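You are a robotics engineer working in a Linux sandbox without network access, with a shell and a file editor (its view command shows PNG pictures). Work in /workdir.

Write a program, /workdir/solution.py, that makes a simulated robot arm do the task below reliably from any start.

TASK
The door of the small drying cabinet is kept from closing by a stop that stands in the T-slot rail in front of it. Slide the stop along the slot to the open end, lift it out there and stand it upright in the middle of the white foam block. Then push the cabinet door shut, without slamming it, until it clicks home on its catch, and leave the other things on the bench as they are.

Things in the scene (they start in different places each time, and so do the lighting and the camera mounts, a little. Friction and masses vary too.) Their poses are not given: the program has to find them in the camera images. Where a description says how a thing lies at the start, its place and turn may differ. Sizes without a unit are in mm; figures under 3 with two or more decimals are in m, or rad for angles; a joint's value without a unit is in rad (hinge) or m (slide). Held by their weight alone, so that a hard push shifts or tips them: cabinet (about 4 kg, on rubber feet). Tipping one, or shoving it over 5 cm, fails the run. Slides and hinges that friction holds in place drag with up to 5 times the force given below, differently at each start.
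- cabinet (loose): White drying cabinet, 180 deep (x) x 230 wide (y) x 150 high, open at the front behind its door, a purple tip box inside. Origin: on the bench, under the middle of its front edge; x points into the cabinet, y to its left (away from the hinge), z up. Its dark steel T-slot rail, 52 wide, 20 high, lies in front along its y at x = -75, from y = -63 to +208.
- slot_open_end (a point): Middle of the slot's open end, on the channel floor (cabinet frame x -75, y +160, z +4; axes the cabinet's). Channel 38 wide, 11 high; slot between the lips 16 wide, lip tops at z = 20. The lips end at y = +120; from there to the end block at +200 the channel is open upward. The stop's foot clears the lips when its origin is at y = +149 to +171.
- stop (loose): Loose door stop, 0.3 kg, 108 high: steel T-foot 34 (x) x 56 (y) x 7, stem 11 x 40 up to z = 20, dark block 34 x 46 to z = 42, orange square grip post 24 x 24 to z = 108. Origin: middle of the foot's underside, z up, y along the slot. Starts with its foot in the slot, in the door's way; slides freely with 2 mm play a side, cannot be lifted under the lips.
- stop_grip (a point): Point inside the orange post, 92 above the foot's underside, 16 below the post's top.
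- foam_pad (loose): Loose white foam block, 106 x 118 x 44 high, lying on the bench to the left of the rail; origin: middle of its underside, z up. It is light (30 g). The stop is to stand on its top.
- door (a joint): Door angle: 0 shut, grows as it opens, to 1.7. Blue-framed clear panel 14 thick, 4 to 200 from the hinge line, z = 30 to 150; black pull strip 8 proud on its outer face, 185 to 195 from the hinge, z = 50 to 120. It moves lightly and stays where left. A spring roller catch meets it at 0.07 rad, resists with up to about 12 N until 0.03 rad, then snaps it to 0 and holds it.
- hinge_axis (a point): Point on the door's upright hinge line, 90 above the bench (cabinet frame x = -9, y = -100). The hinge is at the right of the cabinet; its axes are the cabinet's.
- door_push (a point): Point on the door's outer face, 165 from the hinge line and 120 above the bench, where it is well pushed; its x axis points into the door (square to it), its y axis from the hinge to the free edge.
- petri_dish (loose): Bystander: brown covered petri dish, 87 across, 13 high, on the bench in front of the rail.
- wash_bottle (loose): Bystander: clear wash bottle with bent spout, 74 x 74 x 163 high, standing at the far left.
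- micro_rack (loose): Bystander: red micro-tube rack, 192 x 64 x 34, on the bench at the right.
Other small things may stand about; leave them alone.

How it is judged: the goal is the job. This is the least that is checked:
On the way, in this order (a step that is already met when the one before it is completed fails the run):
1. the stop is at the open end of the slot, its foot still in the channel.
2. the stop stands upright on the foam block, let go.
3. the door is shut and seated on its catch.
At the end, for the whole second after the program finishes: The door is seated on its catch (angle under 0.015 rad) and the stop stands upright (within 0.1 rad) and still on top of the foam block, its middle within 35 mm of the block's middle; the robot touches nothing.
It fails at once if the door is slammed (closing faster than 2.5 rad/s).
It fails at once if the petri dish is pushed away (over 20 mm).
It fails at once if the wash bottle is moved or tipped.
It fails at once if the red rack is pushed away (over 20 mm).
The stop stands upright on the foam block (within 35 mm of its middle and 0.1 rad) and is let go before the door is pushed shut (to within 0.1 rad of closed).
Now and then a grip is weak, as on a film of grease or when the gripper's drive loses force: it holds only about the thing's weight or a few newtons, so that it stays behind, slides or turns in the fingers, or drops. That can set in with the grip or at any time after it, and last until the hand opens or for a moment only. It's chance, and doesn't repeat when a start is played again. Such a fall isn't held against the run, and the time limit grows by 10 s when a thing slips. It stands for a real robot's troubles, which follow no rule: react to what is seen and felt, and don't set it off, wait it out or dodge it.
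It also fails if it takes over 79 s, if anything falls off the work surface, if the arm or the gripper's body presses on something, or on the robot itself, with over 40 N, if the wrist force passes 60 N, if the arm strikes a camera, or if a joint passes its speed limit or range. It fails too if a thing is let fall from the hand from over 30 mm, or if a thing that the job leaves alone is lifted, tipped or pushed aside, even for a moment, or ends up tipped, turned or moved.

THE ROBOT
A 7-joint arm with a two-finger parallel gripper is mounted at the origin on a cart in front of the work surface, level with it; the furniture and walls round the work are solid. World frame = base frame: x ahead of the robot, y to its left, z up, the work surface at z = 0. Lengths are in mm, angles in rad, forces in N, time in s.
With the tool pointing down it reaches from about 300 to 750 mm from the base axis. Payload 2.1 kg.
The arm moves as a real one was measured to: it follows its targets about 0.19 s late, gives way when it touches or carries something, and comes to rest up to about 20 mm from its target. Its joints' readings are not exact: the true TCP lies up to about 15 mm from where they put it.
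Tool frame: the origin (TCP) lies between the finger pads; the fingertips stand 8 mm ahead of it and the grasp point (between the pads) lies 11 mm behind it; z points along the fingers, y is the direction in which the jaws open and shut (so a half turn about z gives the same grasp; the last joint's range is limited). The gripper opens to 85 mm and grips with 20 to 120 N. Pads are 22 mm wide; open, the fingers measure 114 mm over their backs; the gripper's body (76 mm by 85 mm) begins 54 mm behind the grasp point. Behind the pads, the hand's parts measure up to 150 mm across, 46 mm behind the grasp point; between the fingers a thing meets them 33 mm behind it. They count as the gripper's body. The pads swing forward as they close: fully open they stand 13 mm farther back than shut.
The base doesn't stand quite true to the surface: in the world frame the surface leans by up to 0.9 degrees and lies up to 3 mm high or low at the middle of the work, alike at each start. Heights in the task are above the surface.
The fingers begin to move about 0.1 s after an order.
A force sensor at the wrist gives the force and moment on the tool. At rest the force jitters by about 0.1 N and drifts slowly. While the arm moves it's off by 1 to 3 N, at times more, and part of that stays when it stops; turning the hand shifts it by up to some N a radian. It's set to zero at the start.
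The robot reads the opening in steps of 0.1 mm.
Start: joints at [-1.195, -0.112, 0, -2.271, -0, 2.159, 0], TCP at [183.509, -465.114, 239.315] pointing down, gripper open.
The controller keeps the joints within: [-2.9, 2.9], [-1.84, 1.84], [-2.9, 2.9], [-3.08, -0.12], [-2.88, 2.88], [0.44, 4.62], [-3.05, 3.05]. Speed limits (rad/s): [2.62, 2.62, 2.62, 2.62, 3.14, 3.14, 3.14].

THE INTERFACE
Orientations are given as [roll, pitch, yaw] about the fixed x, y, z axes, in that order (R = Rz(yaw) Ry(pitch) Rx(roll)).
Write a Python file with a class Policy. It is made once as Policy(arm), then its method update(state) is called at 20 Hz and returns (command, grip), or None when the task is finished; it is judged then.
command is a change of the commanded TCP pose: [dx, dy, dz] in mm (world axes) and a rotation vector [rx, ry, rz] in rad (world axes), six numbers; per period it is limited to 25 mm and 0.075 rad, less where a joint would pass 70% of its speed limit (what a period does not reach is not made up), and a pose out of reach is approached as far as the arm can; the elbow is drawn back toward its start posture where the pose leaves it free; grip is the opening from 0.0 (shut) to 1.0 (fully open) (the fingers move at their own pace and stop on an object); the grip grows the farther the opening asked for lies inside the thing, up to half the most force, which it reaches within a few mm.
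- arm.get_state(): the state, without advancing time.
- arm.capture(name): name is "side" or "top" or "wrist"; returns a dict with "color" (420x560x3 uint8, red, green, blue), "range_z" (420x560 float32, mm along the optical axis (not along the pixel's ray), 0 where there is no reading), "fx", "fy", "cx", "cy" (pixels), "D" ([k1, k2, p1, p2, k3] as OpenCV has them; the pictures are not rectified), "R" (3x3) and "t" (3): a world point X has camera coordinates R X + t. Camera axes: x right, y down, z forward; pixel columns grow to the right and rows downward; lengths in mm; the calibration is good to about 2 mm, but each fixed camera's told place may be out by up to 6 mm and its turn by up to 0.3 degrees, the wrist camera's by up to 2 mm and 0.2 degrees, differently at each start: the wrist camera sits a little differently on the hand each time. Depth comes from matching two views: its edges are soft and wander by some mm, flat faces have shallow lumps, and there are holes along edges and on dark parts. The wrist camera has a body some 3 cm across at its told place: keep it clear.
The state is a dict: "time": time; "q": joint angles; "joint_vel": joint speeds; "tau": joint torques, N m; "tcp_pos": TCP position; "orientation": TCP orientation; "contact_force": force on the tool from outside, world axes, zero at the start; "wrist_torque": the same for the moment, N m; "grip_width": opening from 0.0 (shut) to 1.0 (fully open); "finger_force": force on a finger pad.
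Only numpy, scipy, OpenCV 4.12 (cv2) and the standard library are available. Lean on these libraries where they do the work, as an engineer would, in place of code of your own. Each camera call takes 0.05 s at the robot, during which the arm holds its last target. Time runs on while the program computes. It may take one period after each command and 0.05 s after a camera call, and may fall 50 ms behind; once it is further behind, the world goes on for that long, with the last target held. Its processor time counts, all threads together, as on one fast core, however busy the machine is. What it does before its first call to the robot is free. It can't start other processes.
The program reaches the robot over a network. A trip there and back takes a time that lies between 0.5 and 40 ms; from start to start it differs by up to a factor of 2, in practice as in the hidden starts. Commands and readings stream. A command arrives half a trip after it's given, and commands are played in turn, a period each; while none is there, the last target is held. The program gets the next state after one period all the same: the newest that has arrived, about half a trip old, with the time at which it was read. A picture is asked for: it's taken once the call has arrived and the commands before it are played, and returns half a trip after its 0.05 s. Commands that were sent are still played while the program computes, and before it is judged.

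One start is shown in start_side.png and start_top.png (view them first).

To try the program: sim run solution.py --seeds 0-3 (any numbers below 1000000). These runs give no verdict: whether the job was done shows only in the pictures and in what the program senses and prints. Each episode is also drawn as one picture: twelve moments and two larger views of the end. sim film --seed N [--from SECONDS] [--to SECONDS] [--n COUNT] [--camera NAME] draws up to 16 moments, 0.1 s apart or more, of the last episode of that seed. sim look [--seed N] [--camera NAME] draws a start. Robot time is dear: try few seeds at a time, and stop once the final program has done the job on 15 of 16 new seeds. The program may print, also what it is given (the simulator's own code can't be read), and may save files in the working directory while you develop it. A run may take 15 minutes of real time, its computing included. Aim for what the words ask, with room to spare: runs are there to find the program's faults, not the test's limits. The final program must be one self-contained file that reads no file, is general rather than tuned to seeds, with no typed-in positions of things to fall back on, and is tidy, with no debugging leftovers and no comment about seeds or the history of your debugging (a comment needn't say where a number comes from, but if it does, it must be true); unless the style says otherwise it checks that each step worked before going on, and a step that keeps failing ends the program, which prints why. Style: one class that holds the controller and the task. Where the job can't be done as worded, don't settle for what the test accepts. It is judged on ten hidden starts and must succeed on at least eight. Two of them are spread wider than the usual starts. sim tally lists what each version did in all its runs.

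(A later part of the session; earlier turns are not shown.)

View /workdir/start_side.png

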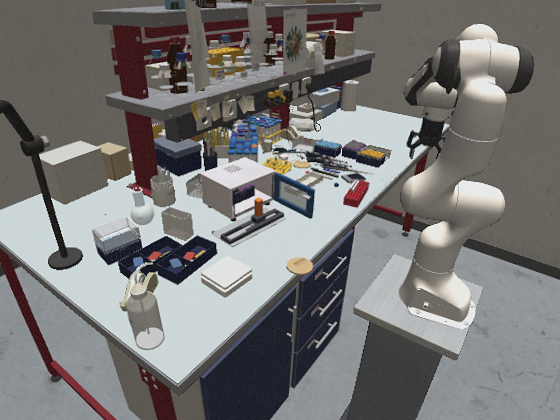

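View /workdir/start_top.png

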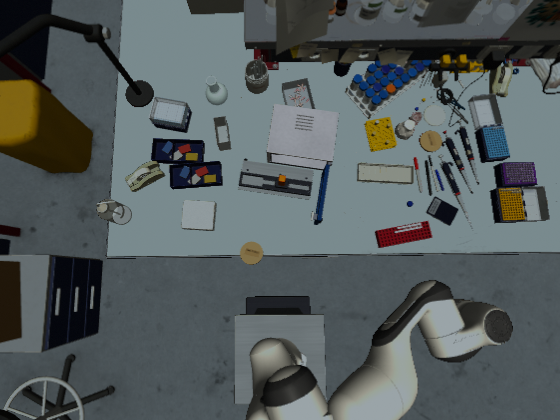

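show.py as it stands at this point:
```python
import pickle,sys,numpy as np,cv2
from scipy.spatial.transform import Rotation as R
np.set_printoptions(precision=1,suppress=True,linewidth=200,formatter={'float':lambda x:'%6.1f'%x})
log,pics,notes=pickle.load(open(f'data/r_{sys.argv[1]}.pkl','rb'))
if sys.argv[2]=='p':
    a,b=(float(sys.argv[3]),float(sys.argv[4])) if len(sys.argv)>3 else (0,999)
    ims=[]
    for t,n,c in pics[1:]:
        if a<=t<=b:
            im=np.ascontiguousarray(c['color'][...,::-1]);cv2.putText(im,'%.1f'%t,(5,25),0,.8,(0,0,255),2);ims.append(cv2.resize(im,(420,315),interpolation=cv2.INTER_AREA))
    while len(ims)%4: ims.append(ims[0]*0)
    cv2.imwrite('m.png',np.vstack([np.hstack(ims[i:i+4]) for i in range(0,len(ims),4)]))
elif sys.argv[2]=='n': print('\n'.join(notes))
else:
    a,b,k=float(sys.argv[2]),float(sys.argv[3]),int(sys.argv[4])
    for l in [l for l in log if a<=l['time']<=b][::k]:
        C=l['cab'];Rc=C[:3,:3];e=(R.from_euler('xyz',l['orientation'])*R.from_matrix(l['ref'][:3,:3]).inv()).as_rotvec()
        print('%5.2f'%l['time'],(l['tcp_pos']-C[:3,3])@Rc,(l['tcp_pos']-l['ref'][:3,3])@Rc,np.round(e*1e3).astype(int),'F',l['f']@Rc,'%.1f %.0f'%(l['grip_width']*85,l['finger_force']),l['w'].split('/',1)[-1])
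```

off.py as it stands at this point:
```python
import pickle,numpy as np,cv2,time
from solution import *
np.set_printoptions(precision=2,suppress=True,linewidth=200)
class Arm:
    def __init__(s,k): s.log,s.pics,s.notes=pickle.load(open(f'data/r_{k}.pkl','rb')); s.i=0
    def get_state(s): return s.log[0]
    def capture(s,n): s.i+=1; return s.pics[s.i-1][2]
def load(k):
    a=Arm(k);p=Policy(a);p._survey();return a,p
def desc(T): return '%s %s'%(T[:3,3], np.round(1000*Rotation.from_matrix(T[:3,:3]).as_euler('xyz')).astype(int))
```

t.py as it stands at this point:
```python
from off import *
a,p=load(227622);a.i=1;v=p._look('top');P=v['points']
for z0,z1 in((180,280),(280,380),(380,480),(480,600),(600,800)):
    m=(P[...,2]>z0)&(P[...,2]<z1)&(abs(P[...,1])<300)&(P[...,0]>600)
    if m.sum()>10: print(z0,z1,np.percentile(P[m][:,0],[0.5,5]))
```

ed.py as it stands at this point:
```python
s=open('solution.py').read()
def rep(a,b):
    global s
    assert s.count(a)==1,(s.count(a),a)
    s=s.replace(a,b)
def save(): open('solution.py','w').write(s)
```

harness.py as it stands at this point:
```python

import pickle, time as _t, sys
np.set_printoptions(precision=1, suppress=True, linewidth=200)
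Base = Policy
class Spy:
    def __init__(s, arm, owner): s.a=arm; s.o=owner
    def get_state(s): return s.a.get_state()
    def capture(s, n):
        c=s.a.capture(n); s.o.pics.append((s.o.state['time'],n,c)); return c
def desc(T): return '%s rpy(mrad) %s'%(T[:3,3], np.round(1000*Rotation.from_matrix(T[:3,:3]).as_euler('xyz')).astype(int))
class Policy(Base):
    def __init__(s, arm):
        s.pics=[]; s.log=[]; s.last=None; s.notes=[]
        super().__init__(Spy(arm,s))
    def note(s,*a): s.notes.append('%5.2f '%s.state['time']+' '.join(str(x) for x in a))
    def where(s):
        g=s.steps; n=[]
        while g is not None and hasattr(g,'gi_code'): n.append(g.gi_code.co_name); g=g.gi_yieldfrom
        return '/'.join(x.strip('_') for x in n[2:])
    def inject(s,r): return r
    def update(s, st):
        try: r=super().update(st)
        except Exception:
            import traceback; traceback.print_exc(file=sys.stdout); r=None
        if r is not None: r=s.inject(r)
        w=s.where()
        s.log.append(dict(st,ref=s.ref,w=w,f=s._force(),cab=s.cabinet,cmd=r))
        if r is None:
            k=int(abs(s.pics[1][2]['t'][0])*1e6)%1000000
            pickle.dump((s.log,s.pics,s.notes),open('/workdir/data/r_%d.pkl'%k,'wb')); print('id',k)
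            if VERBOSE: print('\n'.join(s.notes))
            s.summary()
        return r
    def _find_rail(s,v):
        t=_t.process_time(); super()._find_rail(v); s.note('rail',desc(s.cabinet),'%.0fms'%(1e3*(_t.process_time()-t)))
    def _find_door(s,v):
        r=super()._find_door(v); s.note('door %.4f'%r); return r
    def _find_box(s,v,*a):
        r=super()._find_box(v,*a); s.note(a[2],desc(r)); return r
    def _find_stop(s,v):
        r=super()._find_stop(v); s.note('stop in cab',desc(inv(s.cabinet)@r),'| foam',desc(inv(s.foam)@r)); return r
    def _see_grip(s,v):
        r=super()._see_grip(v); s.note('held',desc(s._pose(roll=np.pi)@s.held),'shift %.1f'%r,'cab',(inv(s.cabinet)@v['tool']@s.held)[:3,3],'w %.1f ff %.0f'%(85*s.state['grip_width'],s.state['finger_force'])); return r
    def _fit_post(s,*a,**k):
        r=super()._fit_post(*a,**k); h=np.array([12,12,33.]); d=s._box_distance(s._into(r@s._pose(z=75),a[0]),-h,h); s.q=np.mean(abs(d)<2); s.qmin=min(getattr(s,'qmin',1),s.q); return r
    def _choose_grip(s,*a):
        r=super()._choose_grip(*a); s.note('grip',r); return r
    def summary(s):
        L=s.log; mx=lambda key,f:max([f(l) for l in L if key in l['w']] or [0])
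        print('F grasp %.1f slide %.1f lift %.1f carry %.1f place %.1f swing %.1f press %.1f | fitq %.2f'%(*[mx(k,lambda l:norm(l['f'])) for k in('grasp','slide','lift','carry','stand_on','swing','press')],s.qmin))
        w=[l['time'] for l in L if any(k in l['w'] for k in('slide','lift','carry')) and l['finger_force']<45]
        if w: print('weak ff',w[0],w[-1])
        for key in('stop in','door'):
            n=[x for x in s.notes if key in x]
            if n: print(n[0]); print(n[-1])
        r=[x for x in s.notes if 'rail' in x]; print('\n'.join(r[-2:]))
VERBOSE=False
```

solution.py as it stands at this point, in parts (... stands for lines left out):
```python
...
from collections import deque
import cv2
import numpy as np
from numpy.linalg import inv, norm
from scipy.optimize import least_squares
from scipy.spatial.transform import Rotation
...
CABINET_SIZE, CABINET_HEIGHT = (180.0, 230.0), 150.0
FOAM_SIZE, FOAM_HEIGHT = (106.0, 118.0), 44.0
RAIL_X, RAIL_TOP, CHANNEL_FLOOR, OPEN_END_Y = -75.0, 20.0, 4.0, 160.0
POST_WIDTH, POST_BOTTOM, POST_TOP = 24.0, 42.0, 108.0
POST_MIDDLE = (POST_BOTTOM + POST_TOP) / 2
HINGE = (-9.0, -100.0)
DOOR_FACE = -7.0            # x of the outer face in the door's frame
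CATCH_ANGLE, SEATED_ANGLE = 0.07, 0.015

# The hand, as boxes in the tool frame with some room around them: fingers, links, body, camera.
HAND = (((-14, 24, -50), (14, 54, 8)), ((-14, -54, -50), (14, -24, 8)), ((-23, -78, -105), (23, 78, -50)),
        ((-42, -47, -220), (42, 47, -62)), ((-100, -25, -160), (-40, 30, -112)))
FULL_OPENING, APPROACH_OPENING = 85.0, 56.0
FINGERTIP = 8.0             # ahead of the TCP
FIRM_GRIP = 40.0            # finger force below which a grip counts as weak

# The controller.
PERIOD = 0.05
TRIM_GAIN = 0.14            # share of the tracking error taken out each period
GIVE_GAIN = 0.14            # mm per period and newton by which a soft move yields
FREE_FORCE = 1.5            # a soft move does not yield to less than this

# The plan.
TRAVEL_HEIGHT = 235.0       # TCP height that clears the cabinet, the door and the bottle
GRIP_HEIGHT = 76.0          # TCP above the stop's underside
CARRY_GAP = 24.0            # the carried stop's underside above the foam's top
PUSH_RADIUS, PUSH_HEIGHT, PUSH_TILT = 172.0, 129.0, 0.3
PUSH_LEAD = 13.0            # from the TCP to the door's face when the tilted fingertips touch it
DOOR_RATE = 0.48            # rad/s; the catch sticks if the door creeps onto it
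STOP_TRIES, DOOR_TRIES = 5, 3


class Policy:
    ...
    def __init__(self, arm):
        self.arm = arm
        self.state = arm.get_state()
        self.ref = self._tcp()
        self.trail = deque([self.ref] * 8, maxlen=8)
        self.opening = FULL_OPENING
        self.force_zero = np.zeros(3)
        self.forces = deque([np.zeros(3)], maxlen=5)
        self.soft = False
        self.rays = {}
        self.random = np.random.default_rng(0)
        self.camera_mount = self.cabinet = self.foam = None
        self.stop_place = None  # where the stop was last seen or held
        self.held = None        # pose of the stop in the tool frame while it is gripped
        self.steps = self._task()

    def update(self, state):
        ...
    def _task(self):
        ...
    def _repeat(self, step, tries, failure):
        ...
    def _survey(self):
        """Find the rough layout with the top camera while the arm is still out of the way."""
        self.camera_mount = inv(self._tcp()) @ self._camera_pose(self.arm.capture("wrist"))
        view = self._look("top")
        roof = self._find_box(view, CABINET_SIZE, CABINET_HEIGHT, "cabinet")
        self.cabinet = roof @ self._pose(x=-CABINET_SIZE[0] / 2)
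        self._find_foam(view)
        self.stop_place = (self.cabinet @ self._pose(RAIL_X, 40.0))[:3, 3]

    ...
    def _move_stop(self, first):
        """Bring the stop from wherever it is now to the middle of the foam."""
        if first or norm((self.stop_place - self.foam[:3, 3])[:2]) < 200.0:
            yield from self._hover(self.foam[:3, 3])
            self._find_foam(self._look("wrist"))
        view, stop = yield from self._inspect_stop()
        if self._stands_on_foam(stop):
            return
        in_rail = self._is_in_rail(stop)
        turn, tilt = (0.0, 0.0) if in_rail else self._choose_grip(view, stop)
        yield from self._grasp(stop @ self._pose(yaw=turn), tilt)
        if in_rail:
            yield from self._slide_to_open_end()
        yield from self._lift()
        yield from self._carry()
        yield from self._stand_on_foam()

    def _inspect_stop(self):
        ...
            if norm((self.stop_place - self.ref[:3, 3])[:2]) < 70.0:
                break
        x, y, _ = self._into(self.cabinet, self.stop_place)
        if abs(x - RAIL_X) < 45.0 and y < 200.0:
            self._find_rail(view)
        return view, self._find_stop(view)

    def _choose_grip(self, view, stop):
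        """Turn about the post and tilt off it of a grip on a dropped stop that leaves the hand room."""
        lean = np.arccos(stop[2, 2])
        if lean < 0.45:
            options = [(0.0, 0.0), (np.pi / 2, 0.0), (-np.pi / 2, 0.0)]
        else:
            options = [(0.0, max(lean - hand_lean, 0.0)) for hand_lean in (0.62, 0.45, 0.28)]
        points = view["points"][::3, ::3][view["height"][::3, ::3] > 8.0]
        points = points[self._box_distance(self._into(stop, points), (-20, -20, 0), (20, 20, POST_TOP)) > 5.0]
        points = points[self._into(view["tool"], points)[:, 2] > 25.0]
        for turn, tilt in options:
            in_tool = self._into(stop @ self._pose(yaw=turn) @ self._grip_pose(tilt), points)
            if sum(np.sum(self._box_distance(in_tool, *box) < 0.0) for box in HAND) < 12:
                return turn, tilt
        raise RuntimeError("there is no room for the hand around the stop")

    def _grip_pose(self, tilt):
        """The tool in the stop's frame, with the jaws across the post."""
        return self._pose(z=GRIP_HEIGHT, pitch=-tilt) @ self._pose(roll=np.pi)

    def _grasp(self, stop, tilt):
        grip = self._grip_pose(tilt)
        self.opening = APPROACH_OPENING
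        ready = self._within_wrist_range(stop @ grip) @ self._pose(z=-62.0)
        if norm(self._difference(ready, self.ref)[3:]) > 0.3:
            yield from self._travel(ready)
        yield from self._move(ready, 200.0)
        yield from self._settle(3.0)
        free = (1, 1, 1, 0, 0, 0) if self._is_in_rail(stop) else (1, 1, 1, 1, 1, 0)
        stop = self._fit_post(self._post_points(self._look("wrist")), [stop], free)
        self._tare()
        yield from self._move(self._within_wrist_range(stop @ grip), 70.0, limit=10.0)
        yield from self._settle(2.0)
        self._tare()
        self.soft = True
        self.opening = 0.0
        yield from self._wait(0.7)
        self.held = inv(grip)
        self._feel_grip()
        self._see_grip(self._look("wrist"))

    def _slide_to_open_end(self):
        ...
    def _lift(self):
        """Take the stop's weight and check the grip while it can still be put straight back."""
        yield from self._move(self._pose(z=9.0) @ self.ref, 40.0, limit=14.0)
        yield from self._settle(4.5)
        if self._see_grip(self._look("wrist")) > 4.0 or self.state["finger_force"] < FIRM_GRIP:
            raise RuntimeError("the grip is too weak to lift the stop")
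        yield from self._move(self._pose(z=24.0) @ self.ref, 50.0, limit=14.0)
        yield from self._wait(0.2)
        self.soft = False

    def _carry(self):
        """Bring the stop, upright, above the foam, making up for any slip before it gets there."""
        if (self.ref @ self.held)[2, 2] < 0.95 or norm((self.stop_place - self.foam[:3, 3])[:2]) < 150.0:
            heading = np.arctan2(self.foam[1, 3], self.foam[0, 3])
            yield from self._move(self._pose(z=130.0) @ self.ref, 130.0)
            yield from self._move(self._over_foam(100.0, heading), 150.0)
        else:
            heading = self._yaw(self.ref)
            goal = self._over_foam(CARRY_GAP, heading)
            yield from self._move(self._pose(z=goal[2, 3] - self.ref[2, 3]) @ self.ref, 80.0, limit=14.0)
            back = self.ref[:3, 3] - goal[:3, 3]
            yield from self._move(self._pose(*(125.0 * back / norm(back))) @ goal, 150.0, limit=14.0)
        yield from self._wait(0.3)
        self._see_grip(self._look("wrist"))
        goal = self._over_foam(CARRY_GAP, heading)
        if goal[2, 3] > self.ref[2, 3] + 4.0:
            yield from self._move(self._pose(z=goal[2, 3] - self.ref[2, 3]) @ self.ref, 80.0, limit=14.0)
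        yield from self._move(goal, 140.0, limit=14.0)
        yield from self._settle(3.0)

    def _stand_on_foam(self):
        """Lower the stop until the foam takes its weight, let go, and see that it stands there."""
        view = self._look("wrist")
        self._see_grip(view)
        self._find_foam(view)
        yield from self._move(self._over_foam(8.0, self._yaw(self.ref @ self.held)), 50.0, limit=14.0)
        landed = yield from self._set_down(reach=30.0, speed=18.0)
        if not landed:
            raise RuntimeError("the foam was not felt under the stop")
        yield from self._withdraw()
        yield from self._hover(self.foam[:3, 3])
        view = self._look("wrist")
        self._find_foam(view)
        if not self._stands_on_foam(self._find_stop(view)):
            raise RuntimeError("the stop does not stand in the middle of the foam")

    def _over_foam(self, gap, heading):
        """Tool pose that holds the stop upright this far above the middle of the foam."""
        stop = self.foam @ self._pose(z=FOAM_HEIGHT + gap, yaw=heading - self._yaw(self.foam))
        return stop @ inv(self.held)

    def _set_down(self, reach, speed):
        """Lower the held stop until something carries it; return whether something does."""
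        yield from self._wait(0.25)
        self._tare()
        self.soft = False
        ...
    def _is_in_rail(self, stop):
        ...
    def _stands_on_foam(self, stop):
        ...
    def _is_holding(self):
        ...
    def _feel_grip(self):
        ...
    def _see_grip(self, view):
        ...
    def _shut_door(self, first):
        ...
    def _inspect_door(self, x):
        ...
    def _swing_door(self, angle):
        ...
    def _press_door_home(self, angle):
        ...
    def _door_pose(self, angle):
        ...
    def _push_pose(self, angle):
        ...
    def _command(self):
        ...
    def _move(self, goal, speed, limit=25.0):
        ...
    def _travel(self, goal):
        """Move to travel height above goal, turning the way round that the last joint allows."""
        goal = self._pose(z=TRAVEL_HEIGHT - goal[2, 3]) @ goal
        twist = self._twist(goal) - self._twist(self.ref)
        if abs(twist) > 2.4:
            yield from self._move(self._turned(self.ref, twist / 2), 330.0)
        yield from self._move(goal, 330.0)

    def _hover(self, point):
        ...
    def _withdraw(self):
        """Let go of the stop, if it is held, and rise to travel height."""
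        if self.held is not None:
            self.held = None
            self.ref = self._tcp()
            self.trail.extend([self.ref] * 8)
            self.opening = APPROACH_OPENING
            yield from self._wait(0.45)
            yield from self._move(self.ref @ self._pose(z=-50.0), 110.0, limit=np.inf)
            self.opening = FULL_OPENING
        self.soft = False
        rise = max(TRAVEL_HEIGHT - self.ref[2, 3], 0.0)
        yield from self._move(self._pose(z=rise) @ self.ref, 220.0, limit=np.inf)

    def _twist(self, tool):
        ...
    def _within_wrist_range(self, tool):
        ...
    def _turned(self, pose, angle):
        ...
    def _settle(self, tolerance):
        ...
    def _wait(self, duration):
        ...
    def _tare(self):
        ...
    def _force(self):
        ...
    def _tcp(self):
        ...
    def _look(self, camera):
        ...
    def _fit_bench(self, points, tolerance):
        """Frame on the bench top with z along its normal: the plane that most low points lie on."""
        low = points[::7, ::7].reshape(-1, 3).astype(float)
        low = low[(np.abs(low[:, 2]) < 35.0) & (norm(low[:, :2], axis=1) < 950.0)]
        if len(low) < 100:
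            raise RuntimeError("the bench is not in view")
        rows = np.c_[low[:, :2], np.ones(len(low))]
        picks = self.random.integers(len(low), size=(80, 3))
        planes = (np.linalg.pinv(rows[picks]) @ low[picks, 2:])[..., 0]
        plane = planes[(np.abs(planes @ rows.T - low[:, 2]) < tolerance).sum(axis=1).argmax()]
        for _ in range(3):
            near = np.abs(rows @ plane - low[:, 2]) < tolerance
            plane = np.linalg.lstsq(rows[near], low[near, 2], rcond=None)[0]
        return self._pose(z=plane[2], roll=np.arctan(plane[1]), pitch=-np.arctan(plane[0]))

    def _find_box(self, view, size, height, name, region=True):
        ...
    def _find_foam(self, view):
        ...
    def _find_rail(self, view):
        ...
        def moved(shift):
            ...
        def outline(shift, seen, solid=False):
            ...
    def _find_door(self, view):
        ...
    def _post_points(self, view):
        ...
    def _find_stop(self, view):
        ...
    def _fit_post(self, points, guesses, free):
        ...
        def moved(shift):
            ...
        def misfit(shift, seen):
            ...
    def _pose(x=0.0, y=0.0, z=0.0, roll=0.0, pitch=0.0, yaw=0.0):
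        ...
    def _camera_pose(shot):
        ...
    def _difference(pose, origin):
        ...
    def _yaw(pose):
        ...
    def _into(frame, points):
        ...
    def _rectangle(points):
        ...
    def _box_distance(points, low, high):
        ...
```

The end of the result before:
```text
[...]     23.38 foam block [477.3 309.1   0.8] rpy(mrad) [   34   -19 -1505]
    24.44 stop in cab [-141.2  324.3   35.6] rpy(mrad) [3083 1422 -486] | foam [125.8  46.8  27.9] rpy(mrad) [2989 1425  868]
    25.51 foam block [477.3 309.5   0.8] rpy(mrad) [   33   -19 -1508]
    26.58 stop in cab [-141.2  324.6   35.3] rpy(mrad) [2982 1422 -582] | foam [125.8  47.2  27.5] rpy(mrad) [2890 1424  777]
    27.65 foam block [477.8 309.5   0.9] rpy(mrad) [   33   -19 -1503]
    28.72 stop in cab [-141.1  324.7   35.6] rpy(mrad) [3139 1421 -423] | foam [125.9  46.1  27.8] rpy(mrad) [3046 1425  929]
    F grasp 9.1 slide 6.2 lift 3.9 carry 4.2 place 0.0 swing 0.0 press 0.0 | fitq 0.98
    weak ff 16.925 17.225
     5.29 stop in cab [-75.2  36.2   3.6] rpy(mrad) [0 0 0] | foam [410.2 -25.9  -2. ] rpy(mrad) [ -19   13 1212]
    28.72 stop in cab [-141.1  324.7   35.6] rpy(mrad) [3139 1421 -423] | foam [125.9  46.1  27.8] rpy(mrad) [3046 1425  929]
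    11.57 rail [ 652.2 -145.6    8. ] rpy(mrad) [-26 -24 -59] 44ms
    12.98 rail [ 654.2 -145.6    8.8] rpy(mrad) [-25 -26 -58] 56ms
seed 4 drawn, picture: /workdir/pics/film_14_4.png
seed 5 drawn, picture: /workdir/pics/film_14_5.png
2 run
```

```bash
cd /workdir; python3 show.py 892064 p 20 25.5; cp m.png m2.png; python3 show.py 290645 p 9 9.5; cp m.png m3.png; python3 show.py 290645 p 20 25;  python3 -c "
import cv2,numpy as np
cv2.imwrite('m.png',np.vstack([cv2.imread(f) for f in('m2.png','m.png','m3.png')]))"
```

View /workdir/m.png

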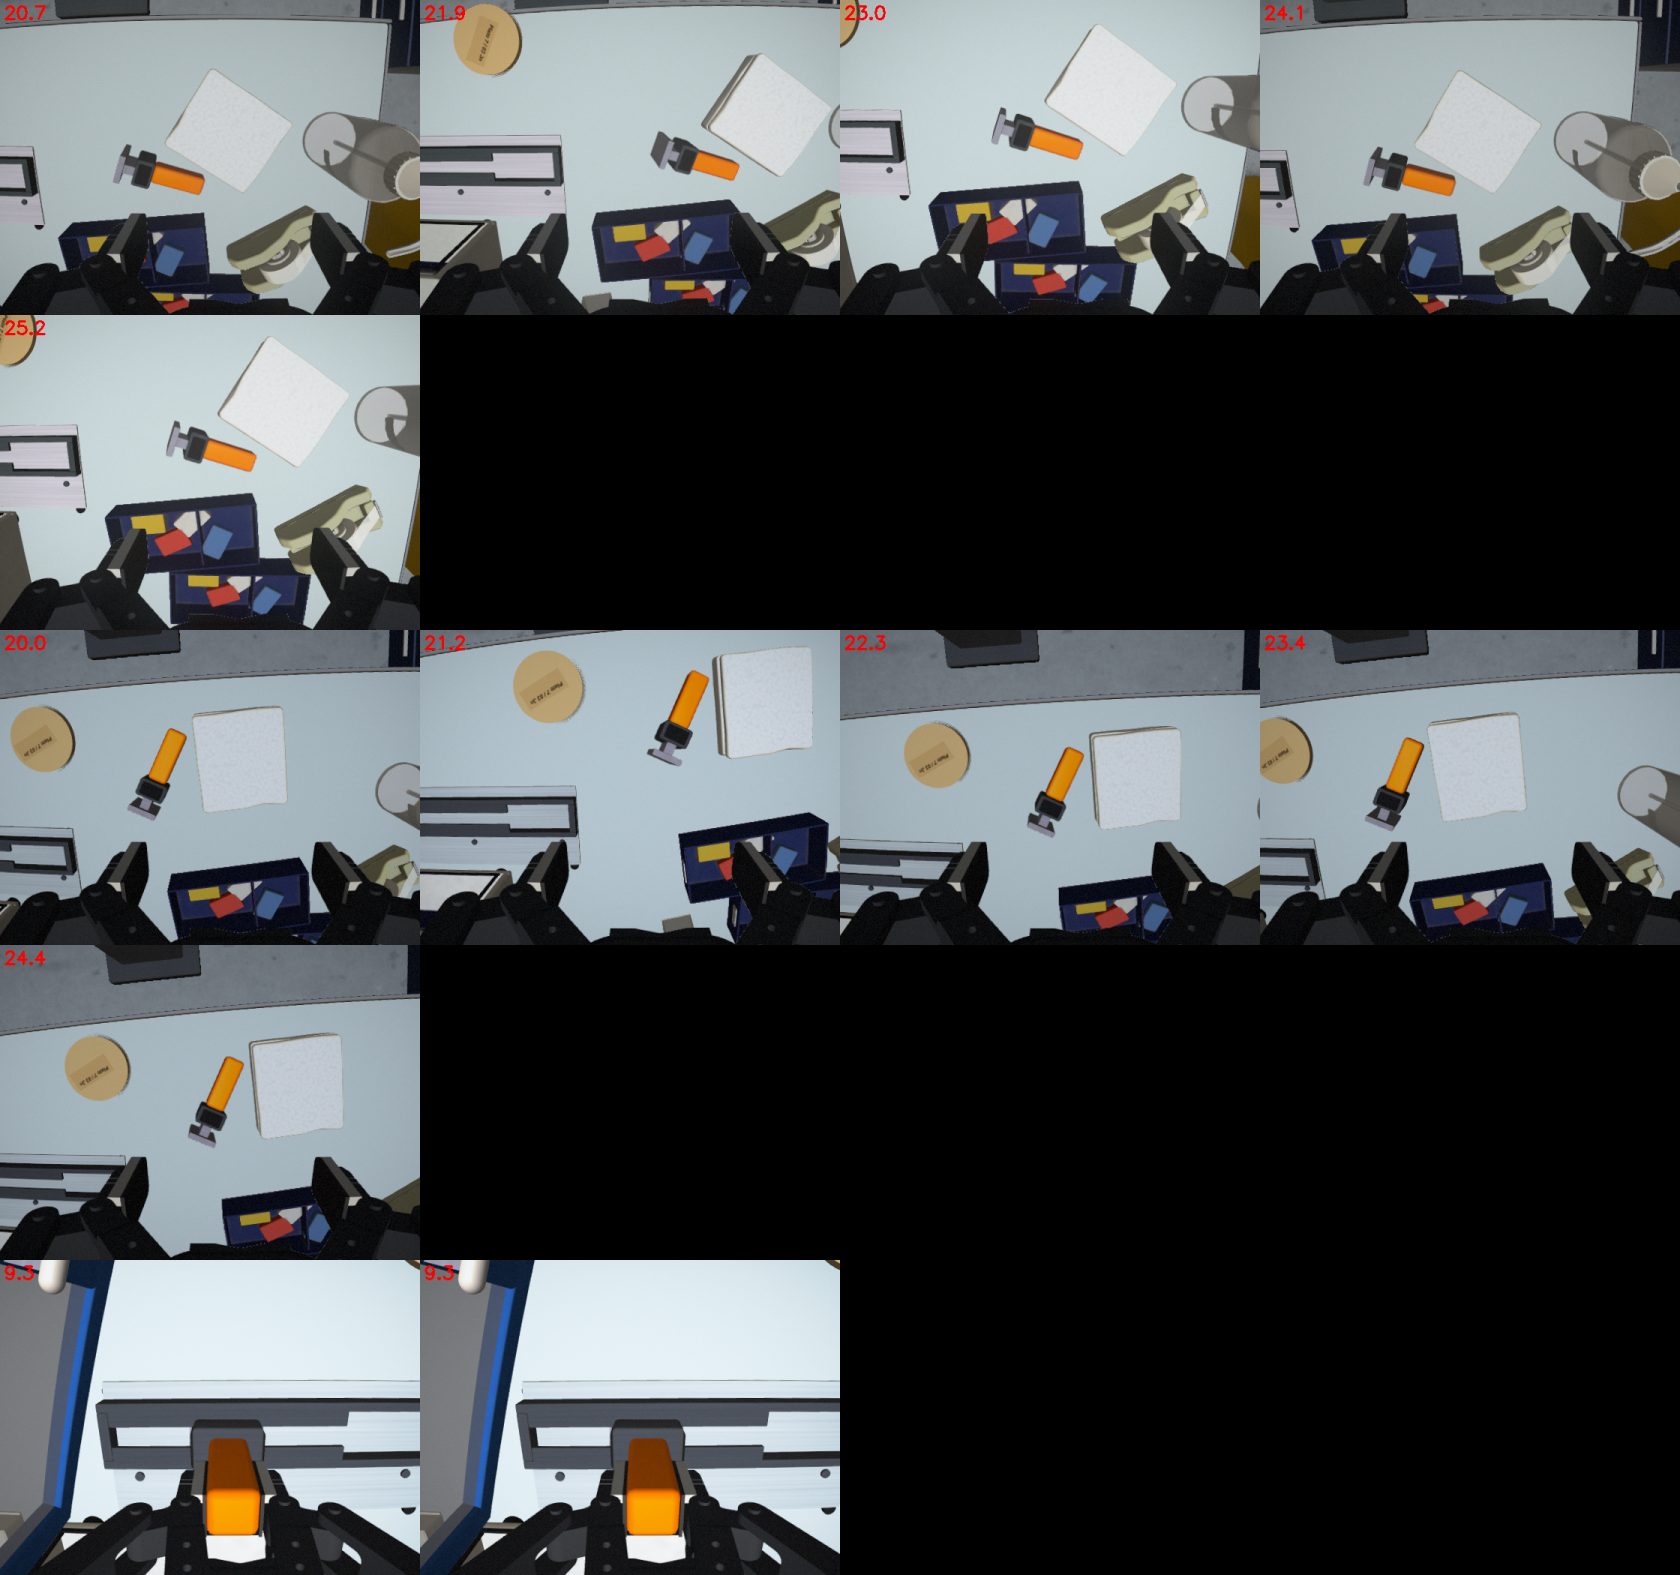

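```bash
cd /workdir; cat > t.py <<'E'
from off import *
a,p=load(892064)
for i in (2,4,5):
    a.i=i;v=p._look('wrist');P=p._into(v['tool'],v['points']);m=(v['hsv'][...,2]<70)&(P[...,2]<14)&(P[...,1]>0)&(abs(P[...,0])<45)
    q=P[m];print('pic',i)
    for z in range(10,-70,-6):
        k=q[(q[:,2]<z)&(q[:,2]>z-6)]
        if len(k)>10: print(z,np.percentile(k[:,1],[2,98]),np.percentile(k[:,0],[2,98]))
# bench fit at the close views
a,p=load(290645)
for i in (5,6,7):
    a.i=i
    for r in range(4):
        a.i=i;v=p._look('wrist');h=v['height'];print(i,desc(v['bench']),np.histogram(h[np.isfinite(h)],[-5,-1.5,1.5,2.5,5.5,10])[0])
E
python3 t.py
```

```text
pic 2
10 [43.97 89.09] [-2.86 32.92]
4 [42.62 78.64] [-5.79 30.32]
-2 [41.27 62.13] [-9.59 18.13]
-8 [41.03 61.31] [-10.97  14.14]
-14 [41.03 60.95] [-11.33  15.42]
-20 [41.09 57.23] [-11.34  10.22]
-26 [41.01 56.46] [-11.37   8.26]
-32 [40.72 56.23] [-11.49   4.76]
-38 [39.92 83.77] [-11.91   6.19]
-44 [37.82 74.04] [-13.81   0.01]
-50 [36.33 71.34] [-13.33   5.02]
-56 [20.74 71.22] [-13.81   3.43]
-62 [ 1.26 70.85] [-17.59  -6.66]
-68 [ 1.91 69.35] [-17.66  -9.74]
pic 4
10 [ 41.15 137.82] [-43.38  42.33]
4 [ 27.03 137.41] [-43.59  41.46]
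-2 [ 26.74 131.64] [-43.77  26.77]
-8 [26.64 61.21] [-11.49  14.91]
-14 [26.52 59.02] [-11.24  14.01]
-20 [26.42 57.8 ] [-11.12  19.68]
-26 [26.34 71.47] [-11.19  19.65]
-32 [24.85 67.73] [-13.28  18.65]
-38 [26.08 58.79] [-13.83  12.6 ]
-44 [25.81 57.48] [-13.4    8.97]
-50 [22.99 59.5 ] [-13.18   8.36]
-56 [10.17 61.64] [-17.36  -3.01]
-62 [ 1.89 61.1 ] [-17.64  -6.76]
-68 [ 1.67 61.76] [-17.69  -9.74]
pic 5
10 [ 11.72 138.82] [-9.46 44.47]
4 [ 10.83 138.73] [-11.28  44.59]
-2 [ 10.51 137.01] [-11.14  44.37]
-8 [10.61 45.37] [-11.58  20.63]
-14 [10.47 55.65] [-11.52  21.74]
-20 [10.51 58.02] [-11.17  26.87]
-26 [10.62 64.87] [-12.57  25.76]
-32 [11.74 49.34] [-13.68  17.33]
-38 [11.87 45.33] [-13.62  11.12]
-44 [13.03 44.66] [-12.47   9.51]
-50 [10.25 50.81] [-16.22   8.42]
-56 [ 9.75 52.44] [-17.59  -2.39]
-62 [ 1.24 53.41] [-17.55  -4.47]
-68 [ 1.51 56.96] [-17.71  -9.81]
5 [  0.     0.   -23.89] [-25 -47   0] [14714 71077 10785 10281  2350]
5 [  0.     0.   -25.18] [-29 -49   0] [14100 72408 10613  9537  2336]
5 [  0.     0.   -11.16] [-30 -20   0] [ 1147 72814  1737 29138  5458]
5 [  0.     0.   -25.28] [-28 -49   0] [13009 72452 11071 10192  2346]
6 [  0.     0.   -25.36] [-30 -49   0] [13018 72576 10943 10318  2346]
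6 [  0.     0.   -11.12] [-31 -20   0] [ 1152 72892  1778 28890  5836]
6 [  0.     0.   -25.71] [-28 -50   0] [13029 72397 11312 10189  2353]
6 [  0.     0.   -25.25] [-31 -49   0] [12371 72411 11290 10900  2369]
7 [  0.     0.   -10.65] [-27 -23   0] [  1783 111594   2413  28857   6493]
7 [  0.     0.   -10.62] [-27 -22   0] [  1791 111595   2401  28831   6520]
7 [  0.     0.   -10.62] [-27 -22   0] [  1791 111595   2401  28831   6520]
7 [  0.     0.   -10.62] [-27 -22   0] [  1791 111595   2401  28831   6520]
```

```bash
cd /workdir; python3 - <<'E'
from ed import *
rep('''        plane = planes[(np.abs(planes @ rows.T - low[:, 2]) < tolerance).sum(axis=1).argmax()]
''','''        above = (low[:, 2] - planes @ rows.T) / tolerance
        plane = planes[(np.maximum(1.0 - above ** 2, 0.0) - (above < -1.5)).sum(axis=1).argmax()]
''')
rep('''"""Frame on the bench top with z along its normal: the plane that most low points lie on."""''','''"""Frame on the bench top, z along its normal: the plane with most points on it and few under it."""''')
rep("size=(80, 3)","size=(120, 3)")
rep('''# The hand, as boxes in the tool frame with some room around them: fingers, links, body, camera.
HAND = (((-14, 24, -50), (14, 54, 8)), ((-14, -54, -50), (14, -24, 8)), ((-23, -78, -105), (23, 78, -50)),
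        ((-42, -47, -220), (42, 47, -62)), ((-100, -25, -160), (-40, 30, -112)))
FULL_OPENING, APPROACH_OPENING = 85.0, 56.0
''','''# The hand.  Its parts are boxes in the tool frame, at the approach opening.
TIPS = ((-12, -29, -12), (12, 29, 8))
FINGERS = (((-15, -40, -42), (15, 40, -12)), ((-20, -60, -62), (20, 60, -42)))
BODY = (((-22, -78, -105), (22, 78, -62)), ((-42, -47, -220), (42, 47, -62)), ((-100, -25, -160), (-40, 30, -112)))
FULL_OPENING, APPROACH_OPENING, RELEASE_OPENING = 85.0, 42.0, 56.0
''')
rep('''GRIP_HEIGHT = 76.0          # TCP above the stop's underside
CARRY_GAP = 24.0            # the carried stop's underside above the foam's top
''','''GRIP_HEIGHT = 73.0          # TCP above the stop's underside
CARRY_HEIGHT = 30.0         # of the stop's underside: if it slips, it lands still between the pads
FOAM_GAP = 18.0             # of the stop's underside as it passes over the foam
''')
rep('''            self.opening = APPROACH_OPENING
            yield from self._wait(0.45)''','''            self.opening = RELEASE_OPENING
            yield from self._wait(0.45)''')
rep('''        turn, tilt = (0.0, 0.0) if in_rail else self._choose_grip(view, stop)
        yield from self._grasp(stop @ self._pose(yaw=turn), tilt)
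''','''        turn, grip = (0.0, self._grip_pose()) if in_rail else self._choose_grip(view, stop)
        yield from self._grasp(stop @ self._pose(yaw=turn), grip)
''')
a=s=open('solution.py').read()
import ed
i=ed.s.index('    def _choose_grip'); j=ed.s.index('        self.opening = APPROACH_OPENING\n        ready')
ed.s=ed.s[:i]+'''    def _choose_grip(self, view, stop):
        """Turn about the post and grip for a dropped stop; only the light foam may be brushed aside."""
        lean = np.arccos(stop[2, 2])
        if lean < 0.45:
            options = [(turn, self._grip_pose()) for turn in (0.0, np.pi / 2, -np.pi / 2)]
        else:
            options = [(0.0, self._grip_pose(max(lean - hand_lean, 0.0), height, aside))
                       for hand_lean in (0.62, 0.45, 0.3) for height in (GRIP_HEIGHT, 62.0)
                       for aside in (0.0, 4.0, -4.0)]
        points = view["points"][::3, ::3][view["height"][::3, ::3] > 8.0]
        points = points[(self._into(view["tool"], points)[:, 2] > 25.0)
                        & (norm(points - self.stop_place, axis=1) < 260.0)]
        points = points[self._box_distance(self._into(stop, points), (-15, -15, 0), (15, 15, POST_TOP)) > 3.0]
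        is_foam = norm(self._into(self.foam, points)[:, :2], axis=1) < norm(FOAM_SIZE) / 2
        usable = []
        for turn, grip in options:
            in_tool = self._into(stop @ self._pose(yaw=turn) @ grip, points)
            blocked, brushed = (np.any([self._box_distance(in_tool, *box) < 0.0 for box in boxes], axis=0)
                                for boxes in ((TIPS, *BODY), FINGERS))
            if np.sum(blocked | (brushed & ~is_foam)) < 5:
                usable.append((np.sum(brushed), turn, grip))
        if not usable:
            raise RuntimeError("there is no room for the hand around the stop")
        return min(usable, key=lambda option: option[0])[1:]

    def _grip_pose(self, tilt=0.0, height=GRIP_HEIGHT, aside=0.0):
        """The tool in the stop's frame, with the jaws across the post."""
        return self._pose(0.0, aside, height, pitch=-tilt) @ self._pose(roll=np.pi)

    def _grasp(self, stop, grip):
'''+ed.s[j:]
rep('''        self.held = inv(grip)
''','''        self.held = inv(self._pose(y=-grip[1, 3]) @ grip)
''')
rep('''        yield from self._move(self._pose(z=24.0) @ self.ref, 50.0, limit=14.0)
        yield from self._wait(0.2)
        self.soft = False
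''','''        yield from self._move(self._pose(z=CARRY_HEIGHT - CHANNEL_FLOOR - 9.0) @ self.ref, 50.0, limit=14.0)
        yield from self._settle(4.5)
        self.soft = False
''')
i=ed.s.index('    def _carry'); j=ed.s.index('    def _stand_on_foam')
ed.s=ed.s[:i]+'''    def _carry(self):
        """Bring the stop, upright, above the foam, making up for any slip before it gets there."""
        stop = self.ref @ self.held
        back = (stop[:3, 3] - self.foam[:3, 3]) * (1, 1, 0)
        heading = self._yaw(stop)
        if stop[2, 2] < 0.95:
            heading = np.arctan2(self.foam[1, 3], self.foam[0, 3])
            yield from self._move(self._pose(z=130.0) @ self.ref, 130.0)
            yield from self._turn_and_move(self._over_foam(90.0, heading), 150.0)
        elif norm(back) > FOAM_APPROACH + 10.0:
            back *= FOAM_APPROACH / norm(back)
            height = max(CARRY_HEIGHT, self._highest_between(stop[:3, 3], self.foam[:3, 3] + back) + 14.0)
            goal = self._pose(*back) @ self._over_foam(height - FOAM_HEIGHT, heading)
            yield from self._rise_to(goal)
            yield from self._move(goal, 130.0, limit=10.0)
        yield from self._wait(0.3)
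        self._see_grip(self._look("wrist"))
        if self.state["finger_force"] < FIRM_GRIP and (self.ref @ self.held)[2, 3] < self.foam[2, 3] + FOAM_HEIGHT:
            raise RuntimeError("the grip is too weak to raise the stop onto the foam")
        if (yield from self._rise_to(self._over_foam(FOAM_GAP, heading))):
            self._see_grip(self._look("wrist"))
            yield from self._rise_to(self._over_foam(FOAM_GAP, heading))
        yield from self._move(self._over_foam(FOAM_GAP, heading), 130.0, limit=14.0)
        yield from self._settle(3.0)

    def _rise_to(self, goal):
        """Go straight up to the height of goal, if that is clearly higher; return whether it was."""
        rise = goal[2, 3] - self.ref[2, 3]
        if rise > 5.0:
            yield from self._move(self._pose(z=rise) @ self.ref, 80.0, limit=14.0)
            yield from self._wait(0.3)
        return rise > 5.0

    def _highest_between(self, start, end):
        """Height of the tallest thing that the top camera saw along the way, beyond the rail."""
        way = (end - start)[:2]
        along = self._into(self._pose(*start[:2], yaw=np.arctan2(way[1], way[0])), self.overview["points"])
        lane = (along[..., 0] > 75.0) & (along[..., 0] < norm(way) + 15.0) & (np.abs(along[..., 1]) < 50.0)
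        return np.sort(np.r_[np.zeros(3), self.overview["height"][lane]])[-3]

'''+ed.s[j:]
rep('''FOAM_GAP = 18.0 ''','''FOAM_APPROACH = 125.0       # this far from the foam's middle the stop is raised to pass over it
FOAM_GAP = 18.0 ''')
rep('''        goal = self._pose(z=TRAVEL_HEIGHT - goal[2, 3]) @ goal
        twist = self._twist(goal) - self._twist(self.ref)
        if abs(twist) > 2.4:
            yield from self._move(self._turned(self.ref, twist / 2), 330.0)
        yield from self._move(goal, 330.0)
''','''        yield from self._turn_and_move(self._pose(z=TRAVEL_HEIGHT - goal[2, 3]) @ goal, 330.0)

    def _turn_and_move(self, goal, speed):
        """Move to goal, turning the way round that the last joint allows."""
        twist = self._twist(goal) - self._twist(self.ref)
        if abs(twist) > 2.0:
            yield from self._move(self._turned(self.ref, twist / 2), speed)
        yield from self._move(goal, speed)
''')
rep('''"""Move to travel height above goal, turning the way round that the last joint allows."""''','''"""Move to travel height above goal."""''')
rep('''        view = self._look("top")
        roof = self._find_box(view,''','''        self.overview = self._look("top")
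        roof = self._find_box(self.overview,''')
rep('''        self._find_foam(view)
        self.stop_place = (''','''        self._find_foam(self.overview)
        self.stop_place = (''')
rep("self.camera_mount = self.cabinet = self.foam = None","self.camera_mount = self.overview = self.cabinet = self.foam = None")
save()
s=open('harness.py').read()
s=s.replace("s.note('grip',r)","s.note('grip',r[0],desc(r[1]))")
s=s.replace("    def summary","""    def _highest_between(s,*a):
        r=super()._highest_between(*a); s.note('highest %.1f'%r); return r
    def summary""")
open('harness.py','w').write(s)
E
cat > t.py <<'E'
from off import *
a,p=load(290645)
for i in (5,6,7):
    for r in range(4):
        a.i=i;v=p._look('wrist');print(i,desc(v['bench']))
for k,ts in((892064,(20.69,23.02)),(290645,(20.02,22.31))):
    a,p=load(k);f=lambda t:min(range(len(a.pics)),key=lambda i:abs(a.pics[i][0]-t))
    a.i=f(ts[0]);p._find_foam(p._look('wrist'));a.i=f(ts[1]);v=p._look('wrist');p.stop_place=v['tool'][:3,3];s=p._find_stop(v)
    t=time.time()
    try: r=p._choose_grip(v,s);print(r[0],desc(r[1]),time.time()-t)
    except RuntimeError as e: print(e)
E
python3 t.py
```

```text
5 [  0.     0.   -11.06] [-30 -20   0]
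5 [  0.     0.   -11.16] [-30 -20   0]
5 [  0.     0.   -11.11] [-30 -20   0]
5 [  0.     0.   -11.11] [-30 -20   0]
6 [  0.     0.   -11.04] [-31 -20   0]
6 [  0.     0.   -11.12] [-31 -20   0]
6 [  0.     0.   -11.09] [-31 -20   0]
6 [  0.     0.   -11.12] [-31 -20   0]
7 [  0.     0.   -10.62] [-27 -22   0]
7 [  0.     0.   -10.62] [-27 -22   0]
7 [  0.     0.   -10.62] [-27 -22   0]
7 [  0.     0.   -10.62] [-27 -22   0]
0.0 [ 0. -4. 62.] [ 3142 -1416     0] 0.07207083702087402
0.0 [ 0.  4. 62.] [ 3142 -1450     0] 0.03285646438598633
```

```bash
cd /workdir; cat > kin.py <<'E'
from off import *
from scipy.spatial.transform import Slerp
DH=[(0,333,0),(0,0,-np.pi/2),(0,316,np.pi/2),(82.5,0,np.pi/2),(-82.5,384,-np.pi/2),(0,0,np.pi/2),(88,0,np.pi/2)]
P=Policy._pose
def chain(q):
    T=np.eye(4);o=[]
    for (a,d,al),t in zip(DH,q): T=T@P(x=a,roll=al)@P(z=d,yaw=t);o.append(T)
    return o
q0=np.array([-1.195,-0.112,0,-2.271,0,2.159,0]);TOOL=inv(chain(q0)[-1])@P(183.509,-465.114,239.315,roll=np.pi,yaw=-1.195)
lo=np.array([-2.9,-1.84,-2.9,-3.08,-2.88,.44,-3.05]);hi=np.array([2.9,1.84,2.9,-.12,2.88,4.62,3.05])
def go(q,G,n=25):
    S=chain(q)[-1]@TOOL;w=Policy._difference(G,S)
    for u in np.linspace(0,1,n):
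        T=np.eye(4);T[:3,3]=S[:3,3]+u*w[:3];T[:3,:3]=Rotation.from_rotvec(u*w[3:]).as_matrix()@S[:3,:3]
        for _ in range(3):
            c=chain(q);E=c[-1]@TOOL;J=np.array([np.r_[np.cross(f[:3,2],E[:3,3]-f[:3,3])/1000,f[:3,2]] for f in c]).T
            e=Policy._difference(T,E)*[.001,.001,.001,1,1,1];Ji=J.T@inv(J@J.T+1e-4*np.eye(6))
            q=np.clip(q+Ji@e+.03*(np.eye(7)-Ji@J)@(q0-q),lo,hi)
    return q,norm(Policy._difference(G,chain(q)[-1]@TOOL)[:3])
if __name__=='__main__':
  print(TOOL)
  for f in((450,290),(520,420)):
    az=np.arctan2(f[1],f[0]);qh,_=go(q0,P(*f,235,roll=np.pi))
    for b in(1.1,1.42):
      for h in(az,az+.5,az+.9,az-.9):
        q,e=go(qh,P(*f,44+62,yaw=h)@P(pitch=-b)@P(roll=np.pi));c=chain(q)
        print(f,b,'%.2f'%(h-az),q,'%.1f'%e,'J6',c[5][:3,3].round(),'J7',c[6][:3,3].round())
E
python3 kin.py
```

```text
[[  1.    -0.     0.     0.1 ]
 [ -0.     1.    -0.     0.  ]
 [ -0.     0.     1.   272.49]
 [  0.     0.     0.     1.  ]]
(450, 290) 1.1 0.00 [-1.66 -0.95  2.25 -2.72 -0.1   4.48  0.75] 0.1 J6 [254.  92. 172.] J7 [246. 158. 230.]
(450, 290) 1.1 0.50 [-0.21  0.2   0.56 -2.59  2.23  2.38 -2.88] 0.1 J6 [333. 121. 305.] J7 [334.  77. 230.]
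(450, 290) 1.1 0.90 [-0.4   0.34  0.63 -2.44  1.56  2.3  -2.67] 0.0 J6 [390.  88. 299.] J7 [426.  48. 230.]
(450, 290) 1.1 -0.90 [-0.81 -1.24  1.92 -2.58  0.2   3.04  1.54] 0.0 J6 [191. 285. 227.] J7 [220. 368. 230.]
(450, 290) 1.42 0.00 [-1.59 -1.36  2.34 -2.59  0.39  4.62  0.99] 36.0 J6 [256.  77.  99.] J7 [231. 148. 145.]
(450, 290) 1.42 0.50 [-0.29  0.41  0.47 -2.62  2.19  1.96 -3.05] 0.1 J6 [326.  66. 234.] J7 [321.  53. 147.]
(450, 290) 1.42 0.90 [-0.45  0.55  0.54 -2.39  1.57  2.01 -2.88] 0.0 J6 [402.  37. 231.] J7 [424.  22. 147.]
(450, 290) 1.42 -0.90 [-0.63 -1.67  2.04 -2.51  0.34  2.88  1.72] 0.0 J6 [169. 294. 159.] J7 [195. 377. 147.]
(520, 420) 1.1 0.00 [-0.55  0.94  1.14 -2.24 -2.88  2.48  2.1 ] 2.8 J6 [394. 221. 269.] J7 [331. 269. 231.]
(520, 420) 1.1 0.50 [-0.31  0.92  0.7  -2.23 -0.85  3.74 -0.29] 0.0 J6 [389. 170. 154.] J7 [427. 195. 230.]
(520, 420) 1.1 0.90 [-0.78  1.46  1.22 -2.12 -0.62  2.89 -1.15] 0.0 J6 [442. 160. 197.] J7 [522. 177. 230.]
(520, 420) 1.1 -0.90 [ 0.5   0.58  0.49 -2.04 -1.78  1.98  2.45] 0.0 J6 [301. 411. 290.] J7 [283. 473. 230.]
(520, 420) 1.42 0.00 [-0.31  0.76  0.88 -2.4  -2.88  2.05  2.61] 84.4 J6 [330. 221. 221.] J7 [288. 261. 155.]
(520, 420) 1.42 0.50 [-0.2   1.14  0.55 -2.06 -1.03  4.12 -0.25] 0.0 J6 [393. 167.  62.] J7 [417. 171. 147.]
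(520, 420) 1.42 0.90 [-0.93  1.84  1.26 -2.08 -0.64  2.79 -1.42] 16.2 J6 [444. 137. 145.] J7 [530. 140. 162.]
(520, 420) 1.42 -0.90 [ 0.59  0.74  0.48 -2.02 -1.98  1.61  2.61] 0.0 J6 [259. 433. 222.] J7 [257. 479. 147.]
```

```bash
cd /workdir; cat > t.py <<'E'
from kin import *
a=Arm(892064)
for l in a.log:
    if abs(l['time']-3.7)<.06 or abs(l['time']-20.7)<.03 or abs(l['time']-9)<.03: print(l['q'],l['tcp_pos'], go(q0,P(*l['tcp_pos'],*l['orientation']),60)[0])
for b in(1.0,1.2):
  for dh in(-1.2,-.9,-.6,-.3,0,.3,.6):
    r=[]
    for f in((450,290),(520,420),(450,420),(530,300),(490,350)):
        az=np.arctan2(f[1],f[0]);qh,_=go(q0,P(*f,235,roll=np.pi),20)
        q,e=go(qh,P(*f,44+62+90,yaw=az+dh)@P(pitch=-b)@P(roll=np.pi),20)
        q,e=go(q,P(*f,44+62,yaw=az+dh)@P(pitch=-b)@P(roll=np.pi),12);c=chain(q)
        r.append('%.2f/%3.0f/%3.0f'%(min((q-lo).min(),(hi-q).min()),e,c[5][2,3]))
    print(b,dh,r)
E
python3 t.py
```

```text
[ 0.23  0.4   0.53 -1.68 -0.22  2.01  0.88] [503.11 418.38 231.03] [ 0.05  0.46  0.76 -1.67 -0.34  1.99  0.95]
[ 0.01  0.3   0.01 -2.21 -0.06  2.53  0.09] [559.41   6.81  79.81] [-0.48  0.34  0.49 -2.2  -0.32  2.5   0.27]
[ 0.59  0.39  0.09 -1.62 -0.03  2.01  0.67] [522.7  413.18 233.26] [ 0.06  0.49  0.73 -1.62 -0.34  1.97  0.86]
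1.0 -1.2 ['0.62/  0/249', '0.68/  0/306', '0.59/  0/311', '0.58/  0/311', '0.57/  0/312']
1.0 -0.9 ['0.51/  0/235', '0.68/  0/306', '0.61/  0/310', '0.59/  0/311', '0.58/  0/311']
1.0 -0.6 ['0.36/  0/218', '0.71/  0/305', '0.63/  0/309', '0.60/  0/310', '0.60/  0/310']
1.0 -0.3 ['0.30/  0/207', '0.42/  0/297', '0.39/  0/301', '0.39/  0/306', '0.39/  0/305']
1.0 0 ['0.32/  0/183', '0.20/  0/259', '0.15/  0/258', '0.14/  0/260', '0.14/  0/258']
1.0 0.3 ['0.07/  0/326', '0.73/  0/184', '0.56/  0/187', '0.53/  0/189', '0.12/  0/326']
1.0 0.6 ['0.32/  0/321', '0.80/  0/193', '0.65/  0/196', '0.37/  0/320', '0.36/  0/320']
1.2 -1.2 ['0.41/  0/211', '0.58/  0/269', '0.49/  0/273', '0.48/  0/273', '0.47/  0/274']
1.2 -0.9 ['0.42/  0/197', '0.55/  0/270', '0.48/  0/274', '0.46/  0/274', '0.46/  0/275']
1.2 -0.6 ['0.39/  0/172', '0.56/  0/270', '0.50/  0/273', '0.46/  0/274', '0.47/  0/274']
1.2 -0.3 ['0.33/  0/162', '0.18/  0/264', '0.17/  0/268', '0.19/  0/272', '0.18/  0/271']
1.2 0 ['0.02/  0/129', '0.00/ 24/224', '0.00/ 33/226', '0.00/ 34/230', '0.00/ 35/226']
1.2 0.3 ['0.00/  0/287', '0.54/  0/129', '0.46/  0/133', '0.47/  0/135', '0.46/  0/136']
1.2 0.6 ['0.13/  0/285', '0.55/  0/138', '0.61/  0/144', '0.18/  0/284', '0.17/  0/284']
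```

```bash
cd /workdir; sed -i 's/+.03\*(np.eye/+.002*(np.eye/' kin.py; cat > t.py <<'E'
from kin import *
qs=lambda f:go(go(q0,P(560,0,235,roll=np.pi),20)[0],P(*f,235,roll=np.pi),15)[0]
print(qs((520,420)))
for b in(1.1,1.3,1.45):
  for dh in(-1.1,-.8):
    r=[]
    for f in((450,290),(520,420),(450,420),(530,300)):
        az=np.arctan2(f[1],f[0]);q,_=go(qs(f),P(*f,200,roll=np.pi,yaw=az+dh),15)
        q,e=go(q,P(*f,44+62+60,yaw=az+dh)@P(pitch=-b)@P(roll=np.pi),20)
        q,e=go(q,P(*f,44+62,yaw=az+dh)@P(pitch=-b)@P(roll=np.pi),12);c=chain(q)
        r.append('%.2f/%3.0f/%3.0f'%(min((q-lo).min(),(hi-q).min()),e,c[5][2,3]))
    print(b,dh,r,q)
for f in((520,200),(560,380)):
  az=np.arctan2(f[1],f[0])
  for tw in(-2.85,-2.5,-2,-1,0,1,2,2.5,2.85):
    q,_=go(qs(f),P(*f,235,roll=np.pi,yaw=az+tw/2),12)
    G=lambda z:P(*f,z,yaw=az+tw)@P(pitch=.62)@P(roll=np.pi)
    q,e=go(q,G(235),15);q,e=go(q,G(17),15);print(f,tw,q,'%.0f'%e)
E
python3 t.py
```

```text
[ 0.05  0.51  0.77 -1.6  -0.38  1.95  0.9 ]
1.1 -1.1 ['0.42/  0/298', '0.62/  0/289', '0.54/  0/293', '0.53/  0/293'] [ 0.42  0.54  0.47 -2.09 -1.56  1.85  2.52]
1.1 -0.8 ['0.30/  0/302', '0.58/  0/291', '0.51/  0/294', '0.50/  0/295'] [ 0.26  0.43  0.55 -2.29 -1.88  2.04  2.55]
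1.3 -1.1 ['0.33/  0/256', '0.52/  0/248', '0.44/  0/252', '0.43/  0/252'] [ 0.52  0.64  0.44 -2.05 -1.66  1.64  2.62]
1.3 -0.8 ['0.17/  0/261', '0.45/  0/252', '0.39/  0/254', '0.38/  0/254'] [ 0.34  0.53  0.53 -2.29 -1.99  1.77  2.67]
1.45 -1.1 ['0.27/  0/220', '0.47/  0/213', '0.39/  0/216', '0.37/  0/217'] [ 0.59  0.73  0.4  -2.01 -1.71  1.48  2.68]
1.45 -0.8 ['0.14/  0/224', '0.37/  0/217', '0.33/  0/218', '0.31/  0/219'] [ 0.41  0.63  0.5  -2.27 -2.05  1.58  2.74]
(520, 200) -2.85 [ 0.14  0.44  0.25 -2.22  2.46  3.01  0.38] 0
(520, 200) -2.5 [-0.35  0.53  0.71 -2.28  1.69  3.05  0.67] 0
(520, 200) -2 [-0.42  0.55  0.64 -2.26  0.8   2.73  1.01] 0
(520, 200) -1 [-0.3   0.8   0.55 -1.74  0.07  2.02  0.79] 0
(520, 200) 0 [-0.03  0.97  0.55 -1.37 -0.4   1.59  0.23] 0
(520, 200) 1 [ 0.05  0.82  0.6  -1.69 -0.86  1.74 -0.33] 0
(520, 200) 2 [-0.13  0.58  0.69 -2.2  -1.45  2.2  -0.72] 0
(520, 200) 2.5 [-0.4   0.57  0.82 -2.34 -1.89  2.42 -0.9 ] 0
(520, 200) 2.85 [-1.79 -0.81  2.14 -2.52 -0.6   3.7  -1.88] 0
(560, 380) -2.85 [ 0.06  0.74  0.58 -2.16  0.39  3.4   2.25] 0
(560, 380) -2.5 [-0.1   0.77  0.69 -2.07  0.59  3.12  1.65] 0
(560, 380) -2 [-0.1   0.81  0.61 -1.86  0.39  2.65  1.39] 0
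(560, 380) -1 [ 0.13  1.19  0.55 -0.98 -0.05  1.68  0.89] 0
(560, 380) 0 [ 0.6   1.56  0.   -0.13 -0.    1.07 -0.  ] 52
(560, 380) 1 [ 0.51  1.19  0.51 -0.93 -0.88  1.5  -0.57] 0
(560, 380) 2 [ 0.2   0.83  0.65 -1.77 -1.41  2.1  -0.93] 0
(560, 380) 2.5 [ 0.    0.77  0.7  -1.96 -1.74  2.41 -1.15] 0
(560, 380) 2.85 [-0.15  0.81  0.75 -1.99 -1.95  2.62 -1.37] 0
```

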